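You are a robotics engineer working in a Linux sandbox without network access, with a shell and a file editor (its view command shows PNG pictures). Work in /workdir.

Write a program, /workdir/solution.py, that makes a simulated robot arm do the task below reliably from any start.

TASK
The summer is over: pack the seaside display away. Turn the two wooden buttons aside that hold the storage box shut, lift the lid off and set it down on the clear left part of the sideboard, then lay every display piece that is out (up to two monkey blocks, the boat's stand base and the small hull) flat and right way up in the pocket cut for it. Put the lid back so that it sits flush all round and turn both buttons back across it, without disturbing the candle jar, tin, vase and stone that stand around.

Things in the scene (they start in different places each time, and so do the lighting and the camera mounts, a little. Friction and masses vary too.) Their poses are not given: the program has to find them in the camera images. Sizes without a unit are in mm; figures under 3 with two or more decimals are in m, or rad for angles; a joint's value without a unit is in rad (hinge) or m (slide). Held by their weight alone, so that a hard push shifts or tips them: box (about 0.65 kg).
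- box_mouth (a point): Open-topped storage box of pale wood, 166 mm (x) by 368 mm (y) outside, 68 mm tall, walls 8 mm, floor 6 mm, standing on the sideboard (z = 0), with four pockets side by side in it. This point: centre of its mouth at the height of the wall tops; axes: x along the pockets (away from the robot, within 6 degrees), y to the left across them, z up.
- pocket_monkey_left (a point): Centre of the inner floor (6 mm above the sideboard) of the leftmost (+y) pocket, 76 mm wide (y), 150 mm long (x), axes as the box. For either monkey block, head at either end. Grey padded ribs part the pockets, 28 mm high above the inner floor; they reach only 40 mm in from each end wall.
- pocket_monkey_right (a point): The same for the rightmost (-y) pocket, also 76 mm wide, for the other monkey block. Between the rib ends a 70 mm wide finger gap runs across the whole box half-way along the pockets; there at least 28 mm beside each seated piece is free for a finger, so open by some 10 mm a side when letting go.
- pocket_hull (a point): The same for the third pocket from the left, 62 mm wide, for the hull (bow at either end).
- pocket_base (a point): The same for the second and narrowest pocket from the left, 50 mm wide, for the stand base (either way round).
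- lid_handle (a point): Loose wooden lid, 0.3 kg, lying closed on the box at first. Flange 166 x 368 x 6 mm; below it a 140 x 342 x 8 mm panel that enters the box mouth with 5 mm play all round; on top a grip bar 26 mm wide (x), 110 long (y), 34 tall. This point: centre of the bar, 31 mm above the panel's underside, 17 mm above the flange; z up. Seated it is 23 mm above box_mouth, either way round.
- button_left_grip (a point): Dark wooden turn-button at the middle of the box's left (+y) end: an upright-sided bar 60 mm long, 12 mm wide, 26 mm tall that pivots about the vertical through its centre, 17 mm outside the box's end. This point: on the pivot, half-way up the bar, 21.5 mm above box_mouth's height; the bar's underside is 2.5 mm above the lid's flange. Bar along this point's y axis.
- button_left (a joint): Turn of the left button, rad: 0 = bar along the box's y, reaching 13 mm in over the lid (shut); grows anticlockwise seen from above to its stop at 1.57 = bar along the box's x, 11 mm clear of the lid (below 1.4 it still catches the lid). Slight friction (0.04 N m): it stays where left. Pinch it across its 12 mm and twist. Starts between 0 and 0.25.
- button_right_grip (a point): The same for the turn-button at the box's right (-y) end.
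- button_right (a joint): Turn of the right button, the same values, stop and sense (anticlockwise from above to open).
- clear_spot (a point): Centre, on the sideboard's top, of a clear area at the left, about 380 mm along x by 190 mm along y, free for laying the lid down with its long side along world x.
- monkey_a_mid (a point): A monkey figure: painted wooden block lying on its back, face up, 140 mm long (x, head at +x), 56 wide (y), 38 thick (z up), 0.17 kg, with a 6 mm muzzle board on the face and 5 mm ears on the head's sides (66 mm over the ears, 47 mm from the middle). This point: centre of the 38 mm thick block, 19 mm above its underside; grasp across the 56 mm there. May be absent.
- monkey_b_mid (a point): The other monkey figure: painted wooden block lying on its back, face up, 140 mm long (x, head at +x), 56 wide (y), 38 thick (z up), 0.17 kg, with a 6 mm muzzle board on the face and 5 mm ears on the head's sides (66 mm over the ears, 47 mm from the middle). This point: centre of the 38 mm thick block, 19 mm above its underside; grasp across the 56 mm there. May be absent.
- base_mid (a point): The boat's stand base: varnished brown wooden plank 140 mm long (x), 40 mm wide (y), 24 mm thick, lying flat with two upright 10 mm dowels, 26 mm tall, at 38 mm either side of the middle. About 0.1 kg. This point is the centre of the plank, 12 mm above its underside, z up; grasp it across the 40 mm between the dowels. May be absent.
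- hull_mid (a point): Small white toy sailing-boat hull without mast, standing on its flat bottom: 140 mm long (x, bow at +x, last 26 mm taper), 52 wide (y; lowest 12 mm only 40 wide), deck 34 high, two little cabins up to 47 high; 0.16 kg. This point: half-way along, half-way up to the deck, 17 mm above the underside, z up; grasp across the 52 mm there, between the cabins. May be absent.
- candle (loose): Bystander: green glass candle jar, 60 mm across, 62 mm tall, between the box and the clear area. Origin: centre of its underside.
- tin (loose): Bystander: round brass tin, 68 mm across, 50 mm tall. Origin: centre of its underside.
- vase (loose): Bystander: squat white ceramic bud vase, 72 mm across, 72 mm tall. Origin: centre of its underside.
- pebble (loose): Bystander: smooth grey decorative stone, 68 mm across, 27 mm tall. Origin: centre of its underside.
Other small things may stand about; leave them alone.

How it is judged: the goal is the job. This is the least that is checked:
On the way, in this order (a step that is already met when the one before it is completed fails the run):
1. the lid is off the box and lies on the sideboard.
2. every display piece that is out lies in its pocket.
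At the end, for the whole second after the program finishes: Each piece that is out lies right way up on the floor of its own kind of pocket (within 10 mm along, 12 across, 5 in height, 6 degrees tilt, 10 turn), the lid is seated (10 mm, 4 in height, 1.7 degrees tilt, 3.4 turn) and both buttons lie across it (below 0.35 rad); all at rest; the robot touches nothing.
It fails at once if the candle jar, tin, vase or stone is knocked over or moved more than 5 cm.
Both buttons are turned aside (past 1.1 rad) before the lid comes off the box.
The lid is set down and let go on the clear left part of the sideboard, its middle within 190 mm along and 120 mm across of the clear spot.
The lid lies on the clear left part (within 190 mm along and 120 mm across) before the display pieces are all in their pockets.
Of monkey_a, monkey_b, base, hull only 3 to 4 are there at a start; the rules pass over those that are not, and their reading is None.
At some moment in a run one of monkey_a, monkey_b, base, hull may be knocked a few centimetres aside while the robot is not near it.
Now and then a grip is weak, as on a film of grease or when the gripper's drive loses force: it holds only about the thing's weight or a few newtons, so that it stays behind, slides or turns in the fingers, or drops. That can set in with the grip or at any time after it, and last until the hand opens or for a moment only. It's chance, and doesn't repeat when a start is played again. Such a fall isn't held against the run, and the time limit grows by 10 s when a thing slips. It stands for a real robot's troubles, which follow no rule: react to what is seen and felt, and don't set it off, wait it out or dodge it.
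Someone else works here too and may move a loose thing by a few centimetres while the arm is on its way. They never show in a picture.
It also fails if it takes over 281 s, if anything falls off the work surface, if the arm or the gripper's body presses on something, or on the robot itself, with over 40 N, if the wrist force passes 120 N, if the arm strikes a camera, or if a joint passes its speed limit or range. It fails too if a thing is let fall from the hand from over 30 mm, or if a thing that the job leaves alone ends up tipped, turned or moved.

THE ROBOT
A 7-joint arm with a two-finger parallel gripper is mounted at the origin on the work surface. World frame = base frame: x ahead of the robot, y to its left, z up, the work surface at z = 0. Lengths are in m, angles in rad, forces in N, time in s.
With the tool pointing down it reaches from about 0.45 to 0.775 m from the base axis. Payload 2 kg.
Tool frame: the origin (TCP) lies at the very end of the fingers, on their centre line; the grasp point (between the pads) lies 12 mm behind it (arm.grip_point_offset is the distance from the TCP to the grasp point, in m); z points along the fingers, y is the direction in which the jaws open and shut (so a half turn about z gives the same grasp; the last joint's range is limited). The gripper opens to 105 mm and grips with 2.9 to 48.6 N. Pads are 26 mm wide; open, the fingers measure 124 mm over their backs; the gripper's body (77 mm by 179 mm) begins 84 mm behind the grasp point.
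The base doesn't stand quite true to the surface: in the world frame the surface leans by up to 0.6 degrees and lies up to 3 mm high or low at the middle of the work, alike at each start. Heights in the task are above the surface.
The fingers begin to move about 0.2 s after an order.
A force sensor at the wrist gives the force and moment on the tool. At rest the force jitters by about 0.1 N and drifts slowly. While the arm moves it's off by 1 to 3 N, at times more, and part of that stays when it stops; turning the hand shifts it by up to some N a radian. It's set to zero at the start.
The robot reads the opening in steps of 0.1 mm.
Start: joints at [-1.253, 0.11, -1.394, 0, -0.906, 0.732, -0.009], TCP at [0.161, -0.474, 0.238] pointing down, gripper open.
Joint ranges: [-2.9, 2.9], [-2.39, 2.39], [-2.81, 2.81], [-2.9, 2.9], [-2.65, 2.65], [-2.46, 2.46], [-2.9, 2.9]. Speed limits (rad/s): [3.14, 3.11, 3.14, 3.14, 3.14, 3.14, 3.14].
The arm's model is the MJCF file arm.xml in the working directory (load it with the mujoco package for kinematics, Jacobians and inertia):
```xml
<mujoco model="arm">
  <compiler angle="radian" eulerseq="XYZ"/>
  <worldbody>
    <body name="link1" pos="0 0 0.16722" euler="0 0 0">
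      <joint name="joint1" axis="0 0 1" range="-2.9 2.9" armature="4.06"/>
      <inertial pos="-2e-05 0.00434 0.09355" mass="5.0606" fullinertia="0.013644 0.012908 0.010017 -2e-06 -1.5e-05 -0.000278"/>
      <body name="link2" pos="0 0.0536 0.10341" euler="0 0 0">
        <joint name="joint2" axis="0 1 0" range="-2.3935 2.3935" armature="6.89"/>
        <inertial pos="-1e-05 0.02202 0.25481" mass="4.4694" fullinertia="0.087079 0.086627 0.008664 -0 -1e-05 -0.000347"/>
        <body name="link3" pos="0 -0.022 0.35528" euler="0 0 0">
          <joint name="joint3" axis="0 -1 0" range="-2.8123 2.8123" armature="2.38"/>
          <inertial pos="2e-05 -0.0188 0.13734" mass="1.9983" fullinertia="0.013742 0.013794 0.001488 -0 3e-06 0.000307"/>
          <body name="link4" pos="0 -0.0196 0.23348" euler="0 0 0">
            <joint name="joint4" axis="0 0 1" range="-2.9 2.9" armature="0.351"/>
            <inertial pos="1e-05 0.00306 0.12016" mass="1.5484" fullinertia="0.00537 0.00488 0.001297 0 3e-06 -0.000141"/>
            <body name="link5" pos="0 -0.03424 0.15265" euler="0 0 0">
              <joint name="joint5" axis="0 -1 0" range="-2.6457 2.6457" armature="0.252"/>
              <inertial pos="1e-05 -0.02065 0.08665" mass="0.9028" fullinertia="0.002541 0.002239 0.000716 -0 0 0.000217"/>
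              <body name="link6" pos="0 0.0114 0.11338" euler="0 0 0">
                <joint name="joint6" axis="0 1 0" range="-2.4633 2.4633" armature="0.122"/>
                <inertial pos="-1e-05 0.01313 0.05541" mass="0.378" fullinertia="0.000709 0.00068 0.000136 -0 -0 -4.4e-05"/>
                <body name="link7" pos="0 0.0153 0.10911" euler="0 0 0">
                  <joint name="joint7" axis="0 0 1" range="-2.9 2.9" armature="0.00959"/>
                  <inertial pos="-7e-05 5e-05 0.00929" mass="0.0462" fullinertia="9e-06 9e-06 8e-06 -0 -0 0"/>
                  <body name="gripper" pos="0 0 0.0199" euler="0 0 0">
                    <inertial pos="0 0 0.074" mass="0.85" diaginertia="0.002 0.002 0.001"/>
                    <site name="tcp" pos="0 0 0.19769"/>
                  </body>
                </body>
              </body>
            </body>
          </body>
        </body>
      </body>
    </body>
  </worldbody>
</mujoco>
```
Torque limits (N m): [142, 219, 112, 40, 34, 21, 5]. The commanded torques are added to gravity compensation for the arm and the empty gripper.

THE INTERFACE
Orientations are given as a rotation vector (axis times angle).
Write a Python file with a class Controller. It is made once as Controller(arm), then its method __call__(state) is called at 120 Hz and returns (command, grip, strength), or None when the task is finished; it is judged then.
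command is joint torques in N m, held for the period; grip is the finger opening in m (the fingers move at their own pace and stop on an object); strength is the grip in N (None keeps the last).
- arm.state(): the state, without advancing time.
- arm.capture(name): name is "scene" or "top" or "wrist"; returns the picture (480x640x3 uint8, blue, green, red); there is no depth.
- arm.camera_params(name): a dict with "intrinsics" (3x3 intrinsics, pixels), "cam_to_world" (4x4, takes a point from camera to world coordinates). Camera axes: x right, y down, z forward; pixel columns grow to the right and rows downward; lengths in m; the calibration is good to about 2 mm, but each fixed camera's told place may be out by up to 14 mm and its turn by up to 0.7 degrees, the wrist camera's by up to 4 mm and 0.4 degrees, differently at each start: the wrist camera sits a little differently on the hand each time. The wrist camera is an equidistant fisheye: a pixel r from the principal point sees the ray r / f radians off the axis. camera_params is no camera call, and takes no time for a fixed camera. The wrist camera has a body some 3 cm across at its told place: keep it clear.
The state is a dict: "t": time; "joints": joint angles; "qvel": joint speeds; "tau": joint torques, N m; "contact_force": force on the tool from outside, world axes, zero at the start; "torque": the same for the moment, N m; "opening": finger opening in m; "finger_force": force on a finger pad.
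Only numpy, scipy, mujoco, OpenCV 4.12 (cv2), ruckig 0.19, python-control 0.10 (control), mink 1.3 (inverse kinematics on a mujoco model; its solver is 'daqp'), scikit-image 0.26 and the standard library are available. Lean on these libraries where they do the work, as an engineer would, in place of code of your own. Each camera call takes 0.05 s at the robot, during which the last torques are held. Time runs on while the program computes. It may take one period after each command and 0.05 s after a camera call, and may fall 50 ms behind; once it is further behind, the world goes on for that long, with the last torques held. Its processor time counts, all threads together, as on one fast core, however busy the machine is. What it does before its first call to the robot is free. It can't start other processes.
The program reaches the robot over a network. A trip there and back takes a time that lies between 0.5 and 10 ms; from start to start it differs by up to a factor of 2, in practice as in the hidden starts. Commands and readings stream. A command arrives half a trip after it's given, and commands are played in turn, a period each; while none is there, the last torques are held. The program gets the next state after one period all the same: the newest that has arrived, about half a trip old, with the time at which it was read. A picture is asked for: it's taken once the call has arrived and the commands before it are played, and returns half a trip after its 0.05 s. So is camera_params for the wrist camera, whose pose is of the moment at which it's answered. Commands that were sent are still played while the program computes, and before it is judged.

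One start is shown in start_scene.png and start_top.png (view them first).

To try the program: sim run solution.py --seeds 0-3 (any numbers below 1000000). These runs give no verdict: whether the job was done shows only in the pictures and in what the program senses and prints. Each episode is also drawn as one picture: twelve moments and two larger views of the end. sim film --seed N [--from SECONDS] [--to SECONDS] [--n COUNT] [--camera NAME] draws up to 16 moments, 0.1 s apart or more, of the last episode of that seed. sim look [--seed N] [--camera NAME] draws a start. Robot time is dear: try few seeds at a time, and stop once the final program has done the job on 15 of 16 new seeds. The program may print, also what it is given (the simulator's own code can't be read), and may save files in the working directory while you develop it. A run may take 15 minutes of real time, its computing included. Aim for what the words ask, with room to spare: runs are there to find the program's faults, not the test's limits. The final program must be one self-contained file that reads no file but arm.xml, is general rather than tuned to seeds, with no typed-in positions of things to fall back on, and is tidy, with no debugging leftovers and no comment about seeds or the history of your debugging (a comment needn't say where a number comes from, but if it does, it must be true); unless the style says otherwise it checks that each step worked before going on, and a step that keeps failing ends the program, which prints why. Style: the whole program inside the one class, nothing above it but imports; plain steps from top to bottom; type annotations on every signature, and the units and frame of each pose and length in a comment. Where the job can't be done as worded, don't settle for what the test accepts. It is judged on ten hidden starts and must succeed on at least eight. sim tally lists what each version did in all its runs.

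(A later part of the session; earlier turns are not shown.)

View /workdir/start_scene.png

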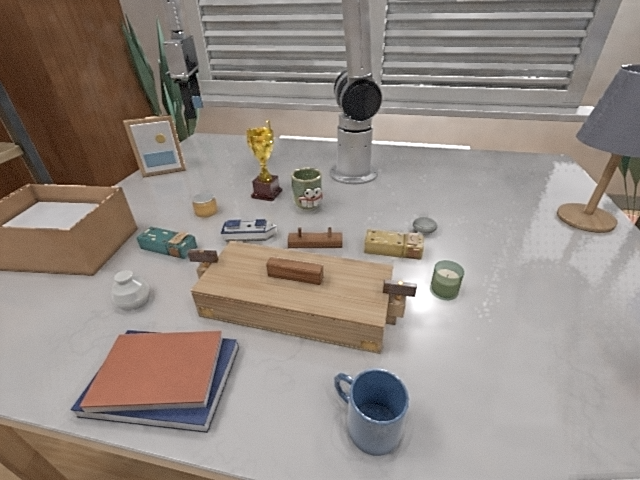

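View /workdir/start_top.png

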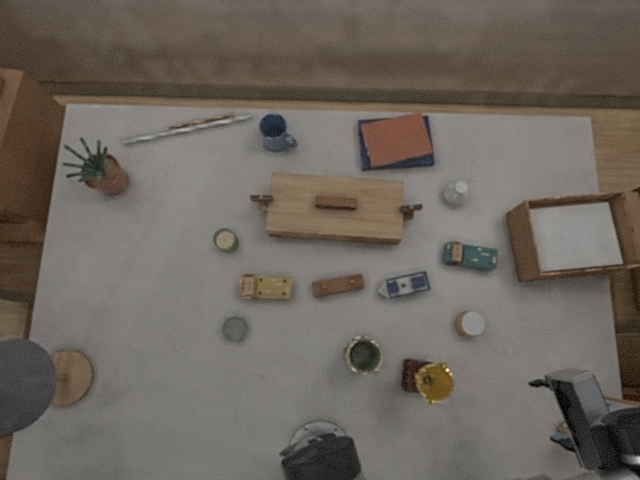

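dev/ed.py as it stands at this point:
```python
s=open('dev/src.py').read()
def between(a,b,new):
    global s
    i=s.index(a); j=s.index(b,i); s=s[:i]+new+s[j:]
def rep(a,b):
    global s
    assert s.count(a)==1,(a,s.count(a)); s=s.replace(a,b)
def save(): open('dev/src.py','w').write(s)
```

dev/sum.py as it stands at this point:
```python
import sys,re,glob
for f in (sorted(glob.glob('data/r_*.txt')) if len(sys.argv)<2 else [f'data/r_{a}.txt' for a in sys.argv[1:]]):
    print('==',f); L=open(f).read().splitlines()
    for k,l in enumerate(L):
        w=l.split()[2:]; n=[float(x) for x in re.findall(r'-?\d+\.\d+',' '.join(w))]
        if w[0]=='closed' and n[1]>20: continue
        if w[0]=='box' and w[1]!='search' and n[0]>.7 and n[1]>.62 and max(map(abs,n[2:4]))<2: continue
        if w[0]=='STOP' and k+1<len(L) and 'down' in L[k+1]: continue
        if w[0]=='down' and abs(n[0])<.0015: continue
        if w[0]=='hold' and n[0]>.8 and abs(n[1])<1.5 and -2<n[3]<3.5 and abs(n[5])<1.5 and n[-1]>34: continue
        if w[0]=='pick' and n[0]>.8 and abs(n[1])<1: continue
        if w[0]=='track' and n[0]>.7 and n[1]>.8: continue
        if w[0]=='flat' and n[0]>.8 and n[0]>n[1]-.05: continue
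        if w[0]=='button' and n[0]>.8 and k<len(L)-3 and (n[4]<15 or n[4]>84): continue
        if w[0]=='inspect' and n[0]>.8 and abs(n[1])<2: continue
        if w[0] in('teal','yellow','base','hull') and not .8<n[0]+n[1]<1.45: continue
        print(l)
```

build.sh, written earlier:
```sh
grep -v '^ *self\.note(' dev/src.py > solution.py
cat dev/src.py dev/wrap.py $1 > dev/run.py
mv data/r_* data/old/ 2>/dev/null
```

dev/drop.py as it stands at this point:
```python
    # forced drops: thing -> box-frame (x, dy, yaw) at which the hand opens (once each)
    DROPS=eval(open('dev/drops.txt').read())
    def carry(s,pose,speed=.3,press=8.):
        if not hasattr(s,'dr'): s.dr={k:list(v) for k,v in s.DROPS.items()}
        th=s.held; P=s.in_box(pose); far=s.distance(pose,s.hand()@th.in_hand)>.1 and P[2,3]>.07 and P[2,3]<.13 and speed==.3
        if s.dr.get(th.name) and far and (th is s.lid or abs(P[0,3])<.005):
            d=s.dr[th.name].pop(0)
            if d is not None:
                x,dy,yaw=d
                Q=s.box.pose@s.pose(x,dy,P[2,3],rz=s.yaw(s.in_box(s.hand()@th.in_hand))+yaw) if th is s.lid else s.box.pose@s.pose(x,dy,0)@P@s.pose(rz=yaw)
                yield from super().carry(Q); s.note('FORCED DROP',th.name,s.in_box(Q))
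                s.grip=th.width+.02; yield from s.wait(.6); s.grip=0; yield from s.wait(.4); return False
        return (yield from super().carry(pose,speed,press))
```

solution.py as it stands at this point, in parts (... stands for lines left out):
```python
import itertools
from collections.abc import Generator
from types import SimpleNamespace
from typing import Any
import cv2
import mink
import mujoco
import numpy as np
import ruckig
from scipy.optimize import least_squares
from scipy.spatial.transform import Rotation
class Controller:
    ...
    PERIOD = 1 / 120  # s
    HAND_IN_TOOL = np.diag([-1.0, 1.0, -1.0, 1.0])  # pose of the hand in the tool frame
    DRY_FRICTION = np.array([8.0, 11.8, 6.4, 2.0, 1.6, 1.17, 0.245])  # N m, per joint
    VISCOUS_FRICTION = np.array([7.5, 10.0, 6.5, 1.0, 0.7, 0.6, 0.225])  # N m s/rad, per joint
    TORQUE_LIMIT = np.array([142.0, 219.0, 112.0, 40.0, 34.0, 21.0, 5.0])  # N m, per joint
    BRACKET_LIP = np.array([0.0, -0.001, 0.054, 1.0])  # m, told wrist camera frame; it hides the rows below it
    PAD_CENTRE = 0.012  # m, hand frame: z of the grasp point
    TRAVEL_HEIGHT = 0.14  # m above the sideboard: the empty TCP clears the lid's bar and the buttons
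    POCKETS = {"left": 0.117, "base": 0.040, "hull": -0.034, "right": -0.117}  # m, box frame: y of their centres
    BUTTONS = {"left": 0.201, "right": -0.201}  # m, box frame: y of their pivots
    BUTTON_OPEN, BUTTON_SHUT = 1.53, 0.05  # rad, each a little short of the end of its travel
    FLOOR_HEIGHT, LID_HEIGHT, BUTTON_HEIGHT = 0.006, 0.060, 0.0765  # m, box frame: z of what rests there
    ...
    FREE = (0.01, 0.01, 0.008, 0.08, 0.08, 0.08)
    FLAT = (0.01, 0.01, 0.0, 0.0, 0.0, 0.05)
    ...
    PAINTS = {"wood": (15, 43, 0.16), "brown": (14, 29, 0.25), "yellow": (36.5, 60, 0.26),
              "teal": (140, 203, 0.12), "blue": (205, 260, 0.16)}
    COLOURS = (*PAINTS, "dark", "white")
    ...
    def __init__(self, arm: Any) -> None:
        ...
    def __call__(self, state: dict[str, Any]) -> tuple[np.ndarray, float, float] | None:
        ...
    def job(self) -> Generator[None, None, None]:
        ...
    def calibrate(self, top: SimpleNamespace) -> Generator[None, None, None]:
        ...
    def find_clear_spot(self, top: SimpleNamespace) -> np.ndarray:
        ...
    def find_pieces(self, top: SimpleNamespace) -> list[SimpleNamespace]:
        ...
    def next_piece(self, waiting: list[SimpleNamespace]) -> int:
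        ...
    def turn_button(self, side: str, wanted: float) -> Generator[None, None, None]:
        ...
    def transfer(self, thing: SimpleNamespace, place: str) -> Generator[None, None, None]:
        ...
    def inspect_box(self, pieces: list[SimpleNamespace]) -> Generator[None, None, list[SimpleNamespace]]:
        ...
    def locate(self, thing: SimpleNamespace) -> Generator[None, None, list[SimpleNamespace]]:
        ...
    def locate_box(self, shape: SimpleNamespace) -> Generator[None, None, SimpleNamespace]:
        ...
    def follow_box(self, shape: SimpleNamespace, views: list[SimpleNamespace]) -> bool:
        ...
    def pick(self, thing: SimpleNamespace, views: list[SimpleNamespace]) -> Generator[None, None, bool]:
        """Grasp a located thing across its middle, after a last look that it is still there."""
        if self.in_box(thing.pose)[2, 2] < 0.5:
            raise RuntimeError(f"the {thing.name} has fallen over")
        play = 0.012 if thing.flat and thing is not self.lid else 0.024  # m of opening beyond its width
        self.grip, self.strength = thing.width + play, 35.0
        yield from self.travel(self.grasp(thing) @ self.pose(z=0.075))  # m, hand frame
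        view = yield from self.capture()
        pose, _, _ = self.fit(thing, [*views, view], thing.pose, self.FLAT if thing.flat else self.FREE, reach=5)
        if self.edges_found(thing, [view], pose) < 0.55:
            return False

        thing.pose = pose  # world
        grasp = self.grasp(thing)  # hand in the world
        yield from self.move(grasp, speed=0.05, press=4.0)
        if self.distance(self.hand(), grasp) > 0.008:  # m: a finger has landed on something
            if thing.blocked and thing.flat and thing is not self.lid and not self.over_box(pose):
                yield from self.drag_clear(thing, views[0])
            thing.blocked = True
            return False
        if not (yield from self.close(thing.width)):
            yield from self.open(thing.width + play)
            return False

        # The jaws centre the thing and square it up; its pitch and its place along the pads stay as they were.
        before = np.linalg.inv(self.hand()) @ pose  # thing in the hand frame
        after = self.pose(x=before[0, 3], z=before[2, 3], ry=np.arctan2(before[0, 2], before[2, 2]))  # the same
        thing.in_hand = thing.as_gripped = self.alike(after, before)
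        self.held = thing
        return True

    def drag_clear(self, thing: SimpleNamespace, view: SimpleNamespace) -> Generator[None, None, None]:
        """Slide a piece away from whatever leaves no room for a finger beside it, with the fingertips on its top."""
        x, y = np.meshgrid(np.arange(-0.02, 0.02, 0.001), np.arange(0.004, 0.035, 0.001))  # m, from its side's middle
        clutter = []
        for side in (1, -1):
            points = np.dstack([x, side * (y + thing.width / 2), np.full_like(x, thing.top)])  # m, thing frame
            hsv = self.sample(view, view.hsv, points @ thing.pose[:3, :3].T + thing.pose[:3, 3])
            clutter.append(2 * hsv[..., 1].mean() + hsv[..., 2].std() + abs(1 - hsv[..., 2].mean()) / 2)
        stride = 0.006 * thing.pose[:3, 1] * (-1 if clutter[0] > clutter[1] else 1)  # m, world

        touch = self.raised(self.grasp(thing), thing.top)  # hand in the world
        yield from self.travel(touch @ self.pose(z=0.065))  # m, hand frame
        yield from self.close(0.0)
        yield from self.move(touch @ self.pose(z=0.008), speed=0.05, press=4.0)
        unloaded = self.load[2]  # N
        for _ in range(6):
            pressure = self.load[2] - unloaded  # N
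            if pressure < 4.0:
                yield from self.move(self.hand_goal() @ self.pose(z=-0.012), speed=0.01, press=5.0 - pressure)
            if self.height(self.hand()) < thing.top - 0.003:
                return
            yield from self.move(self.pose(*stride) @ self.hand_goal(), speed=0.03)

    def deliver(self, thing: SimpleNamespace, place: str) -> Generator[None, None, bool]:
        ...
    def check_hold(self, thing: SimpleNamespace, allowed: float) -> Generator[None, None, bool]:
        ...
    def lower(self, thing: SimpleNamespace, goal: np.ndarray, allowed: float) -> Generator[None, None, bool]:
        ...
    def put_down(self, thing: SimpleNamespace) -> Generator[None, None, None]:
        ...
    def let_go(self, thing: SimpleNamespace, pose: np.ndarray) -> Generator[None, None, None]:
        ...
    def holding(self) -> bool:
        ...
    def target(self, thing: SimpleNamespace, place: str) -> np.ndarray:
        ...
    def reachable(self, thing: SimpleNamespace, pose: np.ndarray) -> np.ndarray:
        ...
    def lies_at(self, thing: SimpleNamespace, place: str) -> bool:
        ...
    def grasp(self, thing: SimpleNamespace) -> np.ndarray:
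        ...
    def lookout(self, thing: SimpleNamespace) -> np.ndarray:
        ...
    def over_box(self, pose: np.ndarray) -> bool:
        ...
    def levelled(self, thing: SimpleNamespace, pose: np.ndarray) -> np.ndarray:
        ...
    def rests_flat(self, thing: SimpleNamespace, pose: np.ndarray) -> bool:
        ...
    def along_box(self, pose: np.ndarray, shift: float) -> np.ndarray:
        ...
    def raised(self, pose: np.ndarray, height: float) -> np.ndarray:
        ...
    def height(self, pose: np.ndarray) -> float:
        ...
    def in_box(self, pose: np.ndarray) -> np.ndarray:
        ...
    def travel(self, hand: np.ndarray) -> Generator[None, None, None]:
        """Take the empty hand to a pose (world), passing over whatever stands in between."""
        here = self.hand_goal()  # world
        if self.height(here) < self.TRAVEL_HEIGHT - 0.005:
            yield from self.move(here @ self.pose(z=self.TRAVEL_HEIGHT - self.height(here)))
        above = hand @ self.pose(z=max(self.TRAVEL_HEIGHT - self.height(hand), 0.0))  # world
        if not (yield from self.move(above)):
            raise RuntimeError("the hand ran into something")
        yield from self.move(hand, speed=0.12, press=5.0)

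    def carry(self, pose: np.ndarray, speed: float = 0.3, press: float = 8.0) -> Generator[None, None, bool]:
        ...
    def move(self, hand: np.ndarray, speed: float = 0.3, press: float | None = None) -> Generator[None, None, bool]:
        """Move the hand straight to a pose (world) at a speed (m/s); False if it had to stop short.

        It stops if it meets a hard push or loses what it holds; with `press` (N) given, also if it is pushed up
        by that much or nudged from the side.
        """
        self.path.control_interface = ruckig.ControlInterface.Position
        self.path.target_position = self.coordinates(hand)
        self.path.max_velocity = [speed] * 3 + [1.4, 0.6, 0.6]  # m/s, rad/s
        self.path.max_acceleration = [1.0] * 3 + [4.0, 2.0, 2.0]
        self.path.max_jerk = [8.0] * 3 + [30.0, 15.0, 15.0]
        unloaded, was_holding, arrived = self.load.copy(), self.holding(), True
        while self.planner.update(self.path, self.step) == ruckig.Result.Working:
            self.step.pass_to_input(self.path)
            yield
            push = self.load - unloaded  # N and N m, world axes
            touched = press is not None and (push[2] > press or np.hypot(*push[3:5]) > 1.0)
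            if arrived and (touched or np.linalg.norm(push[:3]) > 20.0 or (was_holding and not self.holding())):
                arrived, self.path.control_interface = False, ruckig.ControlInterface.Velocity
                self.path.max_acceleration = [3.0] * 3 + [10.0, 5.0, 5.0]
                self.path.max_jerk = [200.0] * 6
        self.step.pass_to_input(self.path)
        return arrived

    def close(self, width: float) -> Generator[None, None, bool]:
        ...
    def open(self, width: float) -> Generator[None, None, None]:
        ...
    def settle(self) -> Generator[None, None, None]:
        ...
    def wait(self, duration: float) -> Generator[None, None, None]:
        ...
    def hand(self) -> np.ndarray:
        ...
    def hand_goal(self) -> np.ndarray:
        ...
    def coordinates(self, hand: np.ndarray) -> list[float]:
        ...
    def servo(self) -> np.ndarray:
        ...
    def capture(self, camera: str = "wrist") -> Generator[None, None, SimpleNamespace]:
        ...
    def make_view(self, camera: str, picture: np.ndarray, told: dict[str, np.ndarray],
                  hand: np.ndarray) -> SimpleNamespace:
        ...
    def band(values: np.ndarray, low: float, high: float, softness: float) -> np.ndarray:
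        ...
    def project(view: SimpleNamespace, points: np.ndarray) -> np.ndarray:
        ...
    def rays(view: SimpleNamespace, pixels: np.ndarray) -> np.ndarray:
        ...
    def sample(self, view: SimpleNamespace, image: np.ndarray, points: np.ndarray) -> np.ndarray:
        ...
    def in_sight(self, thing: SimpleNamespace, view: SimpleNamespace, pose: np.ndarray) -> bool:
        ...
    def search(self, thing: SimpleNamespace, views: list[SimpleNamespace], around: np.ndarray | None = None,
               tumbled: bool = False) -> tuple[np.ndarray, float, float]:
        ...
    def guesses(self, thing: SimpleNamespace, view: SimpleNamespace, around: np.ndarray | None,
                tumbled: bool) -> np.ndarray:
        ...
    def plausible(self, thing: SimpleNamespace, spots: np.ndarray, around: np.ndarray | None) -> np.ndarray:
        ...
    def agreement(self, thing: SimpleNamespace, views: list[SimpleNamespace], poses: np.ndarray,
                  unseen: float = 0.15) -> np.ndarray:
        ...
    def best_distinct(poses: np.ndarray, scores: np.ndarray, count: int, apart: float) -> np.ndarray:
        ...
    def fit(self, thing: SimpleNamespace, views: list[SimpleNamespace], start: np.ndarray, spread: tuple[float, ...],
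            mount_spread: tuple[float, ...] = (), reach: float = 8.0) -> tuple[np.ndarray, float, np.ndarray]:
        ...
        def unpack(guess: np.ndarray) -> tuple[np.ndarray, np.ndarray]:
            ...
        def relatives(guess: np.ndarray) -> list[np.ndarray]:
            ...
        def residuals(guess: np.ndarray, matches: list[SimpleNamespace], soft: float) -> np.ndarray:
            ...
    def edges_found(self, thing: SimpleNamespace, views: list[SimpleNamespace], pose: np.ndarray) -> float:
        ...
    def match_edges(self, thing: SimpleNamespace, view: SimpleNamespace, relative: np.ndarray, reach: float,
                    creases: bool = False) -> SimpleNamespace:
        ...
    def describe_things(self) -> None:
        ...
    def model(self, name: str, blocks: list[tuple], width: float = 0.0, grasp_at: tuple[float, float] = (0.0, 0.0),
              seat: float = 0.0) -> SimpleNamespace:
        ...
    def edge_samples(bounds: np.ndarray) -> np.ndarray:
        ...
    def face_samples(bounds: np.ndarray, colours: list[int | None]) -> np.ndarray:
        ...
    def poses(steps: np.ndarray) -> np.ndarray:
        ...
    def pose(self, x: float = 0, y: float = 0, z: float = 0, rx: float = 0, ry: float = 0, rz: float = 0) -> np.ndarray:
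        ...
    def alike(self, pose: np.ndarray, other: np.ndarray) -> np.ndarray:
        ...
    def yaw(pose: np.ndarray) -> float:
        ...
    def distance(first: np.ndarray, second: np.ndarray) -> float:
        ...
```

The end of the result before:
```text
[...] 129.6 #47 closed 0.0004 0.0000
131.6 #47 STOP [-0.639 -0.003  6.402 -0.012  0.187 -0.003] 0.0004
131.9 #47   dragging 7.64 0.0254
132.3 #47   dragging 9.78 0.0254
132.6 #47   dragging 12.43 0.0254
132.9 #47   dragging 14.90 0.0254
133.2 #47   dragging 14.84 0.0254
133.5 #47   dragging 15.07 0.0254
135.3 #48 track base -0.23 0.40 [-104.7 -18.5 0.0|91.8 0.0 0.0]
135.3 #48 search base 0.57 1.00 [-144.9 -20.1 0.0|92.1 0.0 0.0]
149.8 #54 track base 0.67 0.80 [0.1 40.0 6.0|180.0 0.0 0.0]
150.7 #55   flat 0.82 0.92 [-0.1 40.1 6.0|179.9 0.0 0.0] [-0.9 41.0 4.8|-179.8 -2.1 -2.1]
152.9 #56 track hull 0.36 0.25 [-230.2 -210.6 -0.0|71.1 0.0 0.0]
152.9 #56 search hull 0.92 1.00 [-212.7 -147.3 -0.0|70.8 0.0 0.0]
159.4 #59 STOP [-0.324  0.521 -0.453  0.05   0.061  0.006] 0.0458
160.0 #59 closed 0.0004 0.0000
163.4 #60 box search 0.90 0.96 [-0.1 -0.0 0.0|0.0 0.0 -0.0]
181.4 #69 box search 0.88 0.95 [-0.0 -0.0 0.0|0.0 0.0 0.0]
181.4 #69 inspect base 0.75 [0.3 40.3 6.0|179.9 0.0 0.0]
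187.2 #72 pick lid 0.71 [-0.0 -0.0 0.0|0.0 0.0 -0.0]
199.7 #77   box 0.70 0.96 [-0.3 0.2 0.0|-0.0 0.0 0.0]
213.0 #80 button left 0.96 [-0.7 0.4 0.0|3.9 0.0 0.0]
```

```bash
cd /workdir; sed -i "s/self.CR/True/" dev/show.py; python dev/show.py 034_136 11,12,41-43,53-55,69,72,73,74 1
```

View /workdir/m.png

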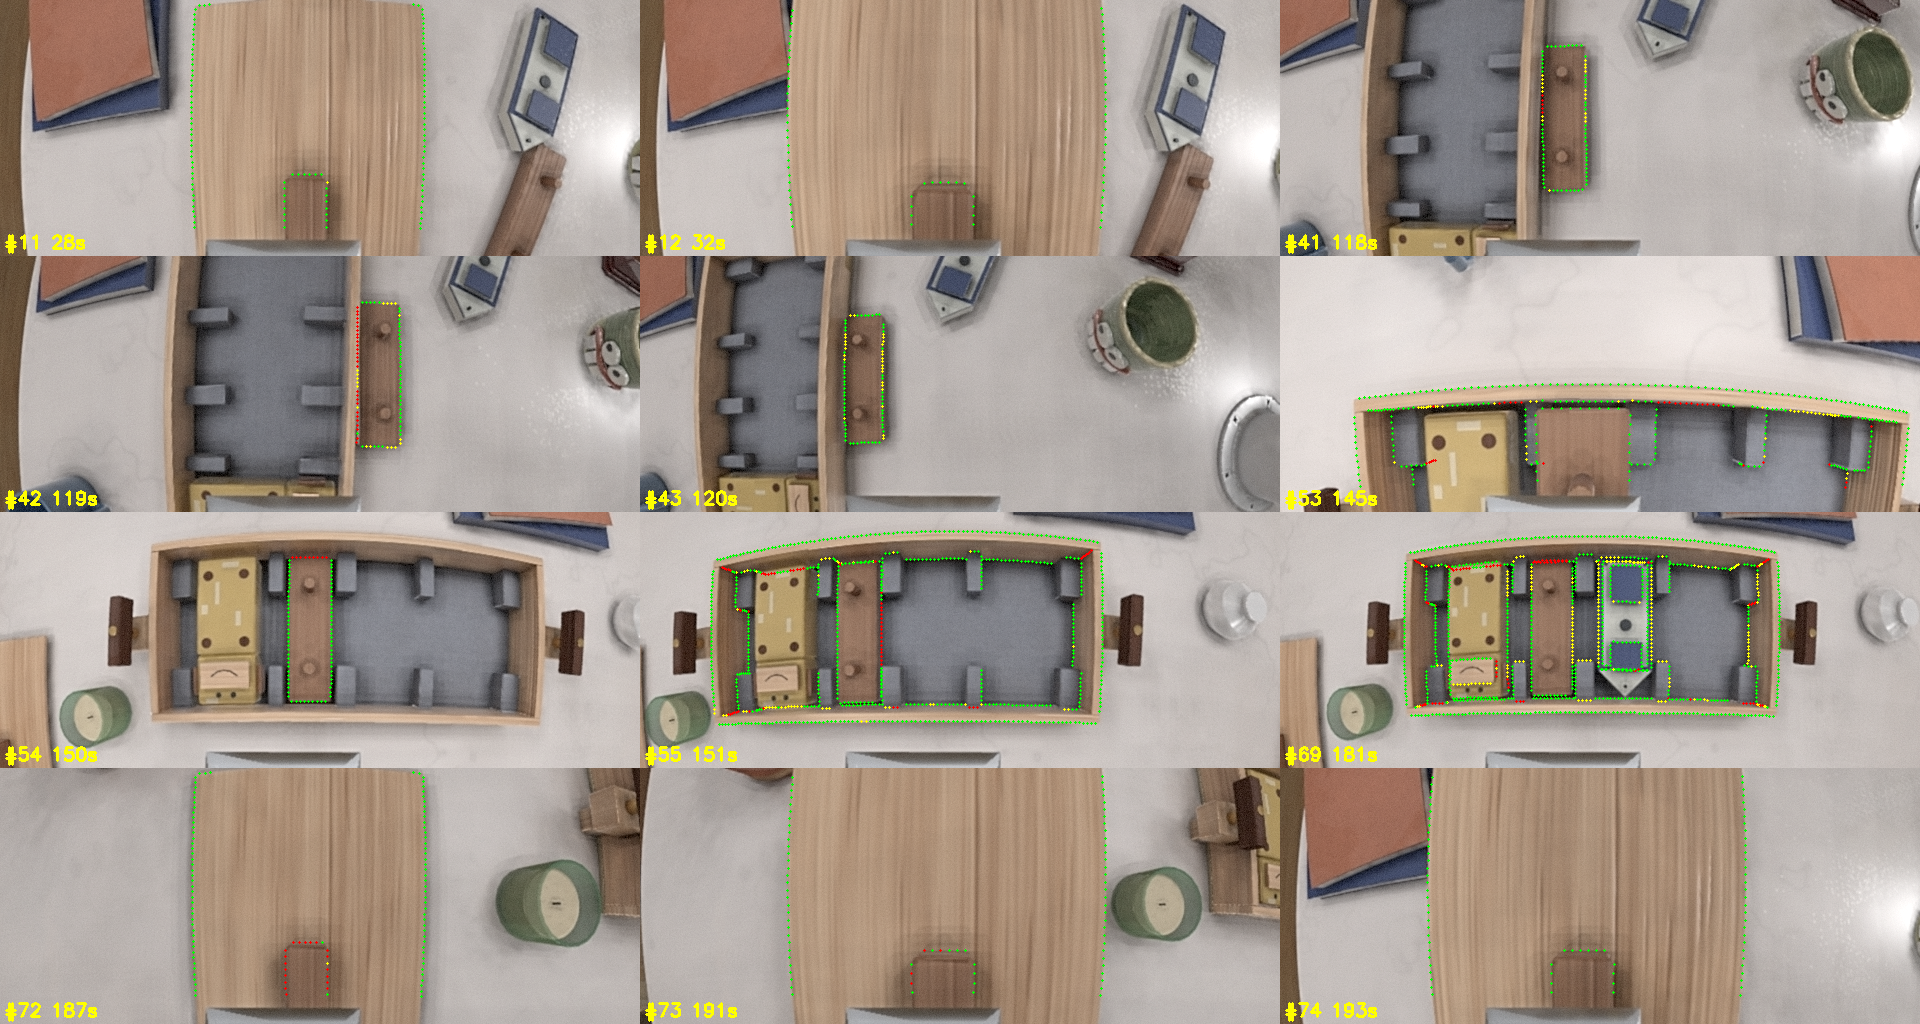

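```bash
cd /workdir; cat > dev/edit13.py <<'E'
from ed import *
rep('''        yield from self.travel(self.grasp(thing) @ self.pose(z=0.075))  # m, hand frame
''','''        hover = 0.1 if thing is self.lid else 0.075  # m, hand frame: z from which its end shows
        yield from self.travel(self.grasp(thing) @ self.pose(z=hover))
''')
rep('''            if arrived and (touched or np.linalg.norm(push[:3]) > 20.0 or (was_holding and not self.holding())):
''','''            struck = np.linalg.norm(self.load[:3]) > np.linalg.norm(unloaded[:3]) + 20.0
            if arrived and (touched or struck or (was_holding and not self.holding())):
''')
rep('''            if pressure < 4.0:
                yield from self.move(self.hand_goal() @ self.pose(z=-0.012), speed=0.01, press=5.0 - pressure)
''','''            if pressure < 3.0:
                yield from self.move(self.hand_goal() @ self.pose(z=-0.012), speed=0.008, press=4.0 - pressure)
''')
rep('''            yield from self.move(here @ self.pose(z=self.TRAVEL_HEIGHT - self.height(here)))
''','''            if not (yield from self.move(here @ self.pose(z=self.TRAVEL_HEIGHT - self.height(here)))):
                raise RuntimeError("the hand is caught")
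''')
save()
E
python dev/edit13.py; sed -i 's/yield from s.wait(.6); s.grip=0; yield from s.wait(.4); return False/yield from s.wait(.6); s.grip=0; yield from s.wait(.5); return False/' dev/drop.py
echo "{'teal monkey':[(-.06,0,0)],'yellow monkey':[(-.13,0,.7)],'base':[(-.01,.02,.3)],'hull':[(-.085,0,0)],'lid':[(-.06,.225,.6),None,(-.03,.06,-1.2)]}" > dev/drops.txt; sh dev/build.sh dev/drop.py; sim run dev/run.py --seeds 0,5; python dev/sum.py
```

```text
seed 0: ran (174.72 s, 15.77 s of it while the program computed)
  peaks (forces smoothed over 0.04 s; joint_speed as a share of its limit): {'wrist_N': 13.43, 'joint_speed': 0.58}; upsets: ['monkey_a knocked at 49.5 s']
  printed:
    949_979
    Gave up after 172 s: the base could not be brought to its place.
seed 5: ran (204.47 s, 9.29 s of it while the program computed)
  peaks (forces smoothed over 0.04 s; joint_speed as a share of its limit): {'wrist_N': 19.06, 'joint_speed': 0.57}; upsets: ['hull knocked at 57.9 s']
  printed:
    816_208
    Packed away and buttoned shut after 203 s.
seed 0 drawn, picture: /workdir/pics/film_28_0.png
seed 5 drawn, picture: /workdir/pics/film_28_5.png
2 run
== data/r_816_208.txt
9.3 #4 calibration 0.61 0.86 [-0.8 3.0 -2.2|-0.0 -0.0 -0.1] [656.1 -6.7 -1.4|-2.6 0.1 -0.1] [652.6 -8.3 0.0|-2.9 0.0 0.0]
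9.3 #4 clear 0.50 0.44 0.0500
24.8 #8   box 0.64 0.97 [0.1 0.3 0.0|0.1 0.0 0.0]
33.7 #12 FORCED DROP lid [-60.0 225.0 125.0|124.3 0.0 0.0]
35.3 #12 closed 0.0004 0.0000
37.6 #13 track lid -0.0312 0.07 [-54.9 222.2 0.0|124.8 0.0 0.0]
37.6 #13 search lid 0.36 0.11 [-117.4 206.8 0.0|147.3 0.0 0.0]
39.0 #14 wide lid 0.62 0.58 [-175.9 184.8 -109.7|-52.2 30.9 2.9]
40.3 #15 track lid 0.25 0.10 [-173.9 184.3 -0.0|-49.6 0.0 0.0]
40.3 #15 search lid 0.49 0.41 [-209.8 214.5 -0.0|124.8 0.0 0.0]
41.4 #16 track lid 0.43 0.39 [-203.9 207.5 0.0|125.1 0.0 0.0]
41.4 #16 search lid 0.43 0.40 [-203.9 207.5 -0.0|-54.9 0.0 0.0]
42.4 #17   flat 0.32 0.91 [-203.8 207.5 -0.0|-54.9 0.0 0.0] [-215.9 232.2 38.9|-53.9 -7.7 7.4]
43.6 #18   tumbled 0.90 0.94 [-216.7 233.0 39.4|-53.9 -8.4 7.7]
61.6 #24 track teal monkey -0.0252 0.09 [-224.2 153.5 -0.0|111.6 0.0 0.0]
61.6 #24 search teal monkey 0.83 0.80 [-270.2 130.7 -0.0|159.3 0.0 0.0]
62.6 #25   flat 0.80 0.76 [-270.4 131.0 0.0|159.3 0.0 0.0] [-272.7 127.8 -4.1|159.5 0.3 4.0]
69.6 #28 FORCED DROP teal monkey [-60.0 117.0 85.0|180.0 0.0 0.0]
71.3 #28 closed 0.0004 0.0000
73.5 #29 box search 0.86 0.92 [0.1 0.2 0.0|-0.1 0.0 0.0]
74.8 #30 track teal monkey 0.19 0.38 [-54.1 118.8 6.0|-179.5 0.0 0.0]
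74.8 #30 search teal monkey 0.74 0.86 [-2.9 119.2 6.0|-179.6 0.0 0.0]
87.5 #37 FORCED DROP base [-10.0 60.0 85.0|-162.8 0.0 0.0]
89.1 #37 closed 0.0004 0.0000
91.2 #38 box search 0.87 0.93 [0.2 0.1 -0.0|-0.0 0.0 0.0]
92.6 #39 track base 0.20 0.41 [-9.7 62.0 6.0|-158.9 0.0 0.0]
92.6 #39 search base 0.99 0.99 [3.3 44.8 6.0|180.0 0.0 0.0]
95.8 #41 track hull -0.16 0.28 [-203.4 -228.6 -0.0|109.5 0.0 0.0]
95.8 #41 search hull 0.95 0.95 [-189.0 -265.9 -0.0|105.2 0.0 0.0]
104.3 #45 FORCED DROP hull [-85.0 -34.0 85.0|180.0 0.0 0.0]
105.5 #45 down 0.08
106.9 #45 STOP [-0.225  0.057  8.271 -0.094  0.06  -0.011] 0.0519
108.9 #46 box search 0.87 0.91 [-0.6 -6.6 -0.0|1.1 0.0 0.0]
110.1 #47 track hull 0.33 0.38 [-90.0 -23.3 0.0|178.6 0.0 0.0]
110.1 #47 search hull 0.61 0.99 [-155.4 -23.0 -0.0|-179.5 0.0 0.0]
113.8 #50 pick hull 0.70 [-0.1 -0.0 -0.0|0.1 0.0 0.0]
135.7 #60 FORCED DROP yellow monkey [-130.0 -117.0 85.0|-139.9 0.0 0.0]
137.3 #60 closed 0.0004 0.0000
139.7 #61 box search 0.84 0.91 [0.1 -0.0 0.0|-0.0 0.0 0.0]
141.4 #62 track yellow monkey -0.09 0.19 [-129.4 -115.1 0.0|-143.5 0.0 0.0]
141.4 #62 search yellow monkey 0.85 0.98 [-168.6 -117.6 0.0|-113.7 0.0 0.0]
157.4 #71 box search 0.84 0.89 [-0.2 -0.1 -0.0|0.0 0.0 0.0]
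157.4 #71 inspect teal monkey 0.79 [-3.1 119.9 6.0|-179.5 0.0 0.0]
157.4 #71 inspect base 0.83 [2.6 45.4 6.0|-179.2 0.0 0.0]
168.8 #75 FORCED DROP lid [-30.0 60.0 125.0|112.5 0.0 0.0]
170.5 #75 closed 0.0004 0.0000
172.8 #76 track lid 0.45 0.40 [-30.3 55.5 60.0|114.8 0.0 0.0]
172.8 #76 search lid 0.49 0.36 [-39.5 75.5 60.0|114.8 0.0 0.0]
173.7 #77 track lid 0.49 0.36 [-38.8 74.1 60.0|114.8 0.0 0.0]
173.7 #77 search lid 0.49 0.36 [-38.8 74.2 60.0|114.8 0.0 0.0]
174.8 #78   flat 0.31 0.88 [-39.1 74.8 60.0|114.8 0.0 0.0] [-29.9 60.4 81.4|114.1 -6.1 -7.2]
175.9 #79   tumbled 0.72 0.89 [-30.0 60.4 81.5|114.1 -6.0 -7.3]
189.8 #85   box 0.70 0.97 [0.5 0.6 0.0|0.0 0.0 0.0]
197.3 #87   box 0.58 0.97 [-0.2 -0.5 0.0|0.0 0.0 0.0]
203.1 #88 button left 1.00 [-0.3 0.4 0.0|3.2 0.0 0.0]
== data/r_949_979.txt
9.2 #4 calibration 0.61 0.91 [-1.4 -1.4 0.1|0.1 0.2 0.1] [652.8 -38.8 -1.5|-5.4 0.1 -0.1] [661.6 -39.3 0.0|-5.9 0.0 0.0]
9.2 #4 clear 0.46 0.45 0.0500
33.8 #12 FORCED DROP lid [-60.0 225.0 125.0|124.3 0.0 0.0]
35.5 #12 closed 0.0004 0.0000
37.8 #13 track lid 0.22 0.19 [-45.8 216.7 0.0|122.5 0.0 0.0]
37.8 #13 search lid 0.70 0.39 [-101.1 183.8 0.0|123.6 0.0 0.0]
38.8 #14 track lid 0.38 0.28 [-93.6 195.6 0.0|122.3 0.0 0.0]
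38.8 #14 search lid 0.47 0.30 [-119.3 182.0 0.0|121.7 0.0 0.0]
39.9 #15   flat 0.27 0.34 [-119.3 181.4 -0.0|121.7 0.0 0.0] [-115.9 178.4 9.6|120.4 -7.0 -5.4]
41.0 #16   tumbled 0.89 0.95 [-130.8 215.5 64.7|122.7 6.1 -15.7]
59.3 #22 track teal monkey -0.15 0.0360 [-239.0 170.9 -0.0|78.0 0.0 0.0]
59.3 #22 search teal monkey 0.79 0.82 [-304.9 168.4 0.0|88.6 0.0 0.0]
68.3 #26 FORCED DROP teal monkey [-60.0 117.0 85.0|180.0 0.0 0.0]
69.5 #26 down 0.08
70.0 #26 STOP [ 1.096  1.197  5.942  0.218 -0.232  0.007] 0.0659
71.8 #27 box search 0.84 0.91 [-0.4 0.7 -0.0|-0.1 0.0 -0.0]
73.1 #28 track teal monkey 0.24 0.35 [-60.0 115.3 6.0|-176.0 0.0 0.0]
73.1 #28 search teal monkey 0.49 0.57 [44.5 116.9 6.0|-3.1 0.0 0.0]
74.3 #29 track teal monkey 0.36 0.28 [50.1 115.0 6.0|-4.2 0.0 0.0]
74.3 #29 search teal monkey 0.61 0.59 [-14.9 113.9 6.0|-176.5 0.0 0.0]
75.7 #30 track teal monkey 0.49 0.40 [-10.9 117.2 6.0|179.3 0.0 0.0]
75.7 #30 search teal monkey 0.67 0.53 [35.5 116.0 6.0|-5.5 0.0 0.0]
76.8 #31 track teal monkey 0.57 0.30 [33.6 112.3 6.0|-7.4 0.0 0.0]
76.8 #31 search teal monkey 0.68 0.52 [-14.4 116.4 6.0|-179.8 0.0 0.0]
77.9 #32   flat 0.39 0.63 [-13.0 117.1 6.0|-179.7 0.0 0.0] [-17.7 119.7 26.9|-179.1 -11.9 -6.4]
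79.2 #33   tumbled 0.72 0.74 [-32.2 116.6 43.7|-179.6 -31.2 0.0]
89.4 #36 down 0.0018
103.2 #43 FORCED DROP base [-10.0 60.0 85.0|-162.8 0.0 0.0]
104.9 #43 closed 0.0004 0.0000
107.0 #44 box search 0.88 0.93 [-0.1 0.0 0.0|-0.0 0.0 -0.0]
108.4 #45 track base -0.0061 0.43 [-5.1 60.3 6.0|-164.3 0.0 0.0]
108.4 #45 search base 0.83 0.65 [1.2 34.2 6.0|0.1 0.0 0.0]
109.7 #46   flat 0.46 0.65 [1.4 34.6 6.0|0.1 0.0 0.0] [1.8 36.4 16.0|-0.1 -0.2 5.5]
111.0 #47   tumbled 0.74 0.63 [2.1 34.6 17.7|179.9 0.4 -1.0]
113.6 #48 pick base 0.78 [-0.2 -0.0 -0.3|-0.0 -0.2 -0.6]
118.2 #49 track base 0.83 0.70 [0.7 33.6 6.0|179.9 0.0 0.0]
118.2 #49 search base 0.83 0.72 [0.8 33.6 6.0|179.9 0.0 0.0]
119.3 #50   flat 0.55 0.72 [0.6 35.4 6.0|-179.9 0.0 0.0] [2.0 37.1 15.6|179.9 0.8 -6.8]
120.5 #51   tumbled 0.76 0.66 [2.2 35.7 17.1|179.9 0.6 -3.3]
125.3 #52 STOP [ 0.564  2.967 -8.845  0.34  -0.162 -0.03 ] 0.0334
126.3 #52 down 0.0162
126.9 #52 STOP [-1.401 -1.007  5.484 -0.164  0.249 -0.005] 0.0350
129.2 #53 box search 0.88 0.93 [0.2 -0.6 -0.0|-0.0 0.0 0.0]
130.1 #54 track base 0.83 0.61 [0.8 36.4 6.0|-179.7 0.0 0.0]
130.1 #54 search base 0.83 0.62 [0.9 36.4 6.0|-179.7 0.0 0.0]
131.2 #55   flat 0.48 0.83 [1.1 36.5 6.0|-179.6 0.0 0.0] [2.7 37.4 19.9|-179.8 0.0 -5.8]
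132.4 #56   tumbled 0.75 0.74 [2.9 37.3 18.4|-179.9 0.8 -3.5]
138.9 #58 track base 0.84 0.68 [1.4 35.3 6.0|-179.9 0.0 0.0]
138.9 #58 search base 0.75 0.58 [17.8 35.3 6.0|-0.1 0.0 0.0]
140.1 #59   flat 0.42 0.57 [17.6 35.4 6.0|-0.0 0.0 0.0] [14.6 38.0 15.6|0.0 -0.6 7.5]
141.4 #60   tumbled 0.77 0.71 [2.8 36.4 17.5|-179.9 0.5 -3.6]
148.3 #62 track base 0.82 0.72 [1.3 34.7 6.0|-180.0 0.0 0.0]
148.3 #62 search base 0.82 0.72 [1.3 34.7 6.0|-180.0 0.0 0.0]
149.5 #63   flat 0.56 0.72 [1.2 35.2 6.0|-179.9 0.0 0.0] [2.6 37.2 15.6|179.9 0.9 -6.9]
150.8 #64   tumbled 0.75 0.68 [2.8 35.8 17.0|-180.0 0.5 -3.3]
153.3 #65 pick base 0.74 [0.1 -1.3 -1.6|-0.0 -0.4 -3.7]
155.8 #65 STOP [ 0.873  3.466 -9.66   0.458 -0.243 -0.011] 0.0337
156.9 #65 down 0.0142
157.5 #65 STOP [-0.186 -1.682  5.183 -0.307  0.093  0.005] 0.0343
159.7 #66 box search 0.88 0.94 [0.1 -0.2 0.0|0.0 0.0 0.0]
160.8 #67 track base 0.84 0.63 [2.8 36.5 6.0|-179.3 0.0 0.0]
160.8 #67 search base 0.84 0.64 [2.8 36.5 6.0|-179.3 0.0 0.0]
161.9 #68   flat 0.51 0.82 [2.9 36.6 6.0|-179.2 0.0 0.0] [4.2 37.4 20.2|-179.5 -0.1 -6.1]
163.3 #69   tumbled 0.81 0.71 [4.4 37.3 18.4|-179.5 0.4 -3.8]
170.1 #71 track base 0.85 0.73 [3.1 34.9 6.0|-179.4 0.0 0.0]
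170.1 #71 search base 0.85 0.73 [3.3 35.0 6.0|0.6 0.0 0.0]
171.1 #72   flat 0.58 0.77 [3.4 35.1 6.0|0.5 0.0 0.0] [4.3 35.9 16.9|0.6 -0.6 3.2]
172.4 #73   tumbled 0.80 0.71 [8.6 33.2 34.4|-178.8 6.1 2.5]
```

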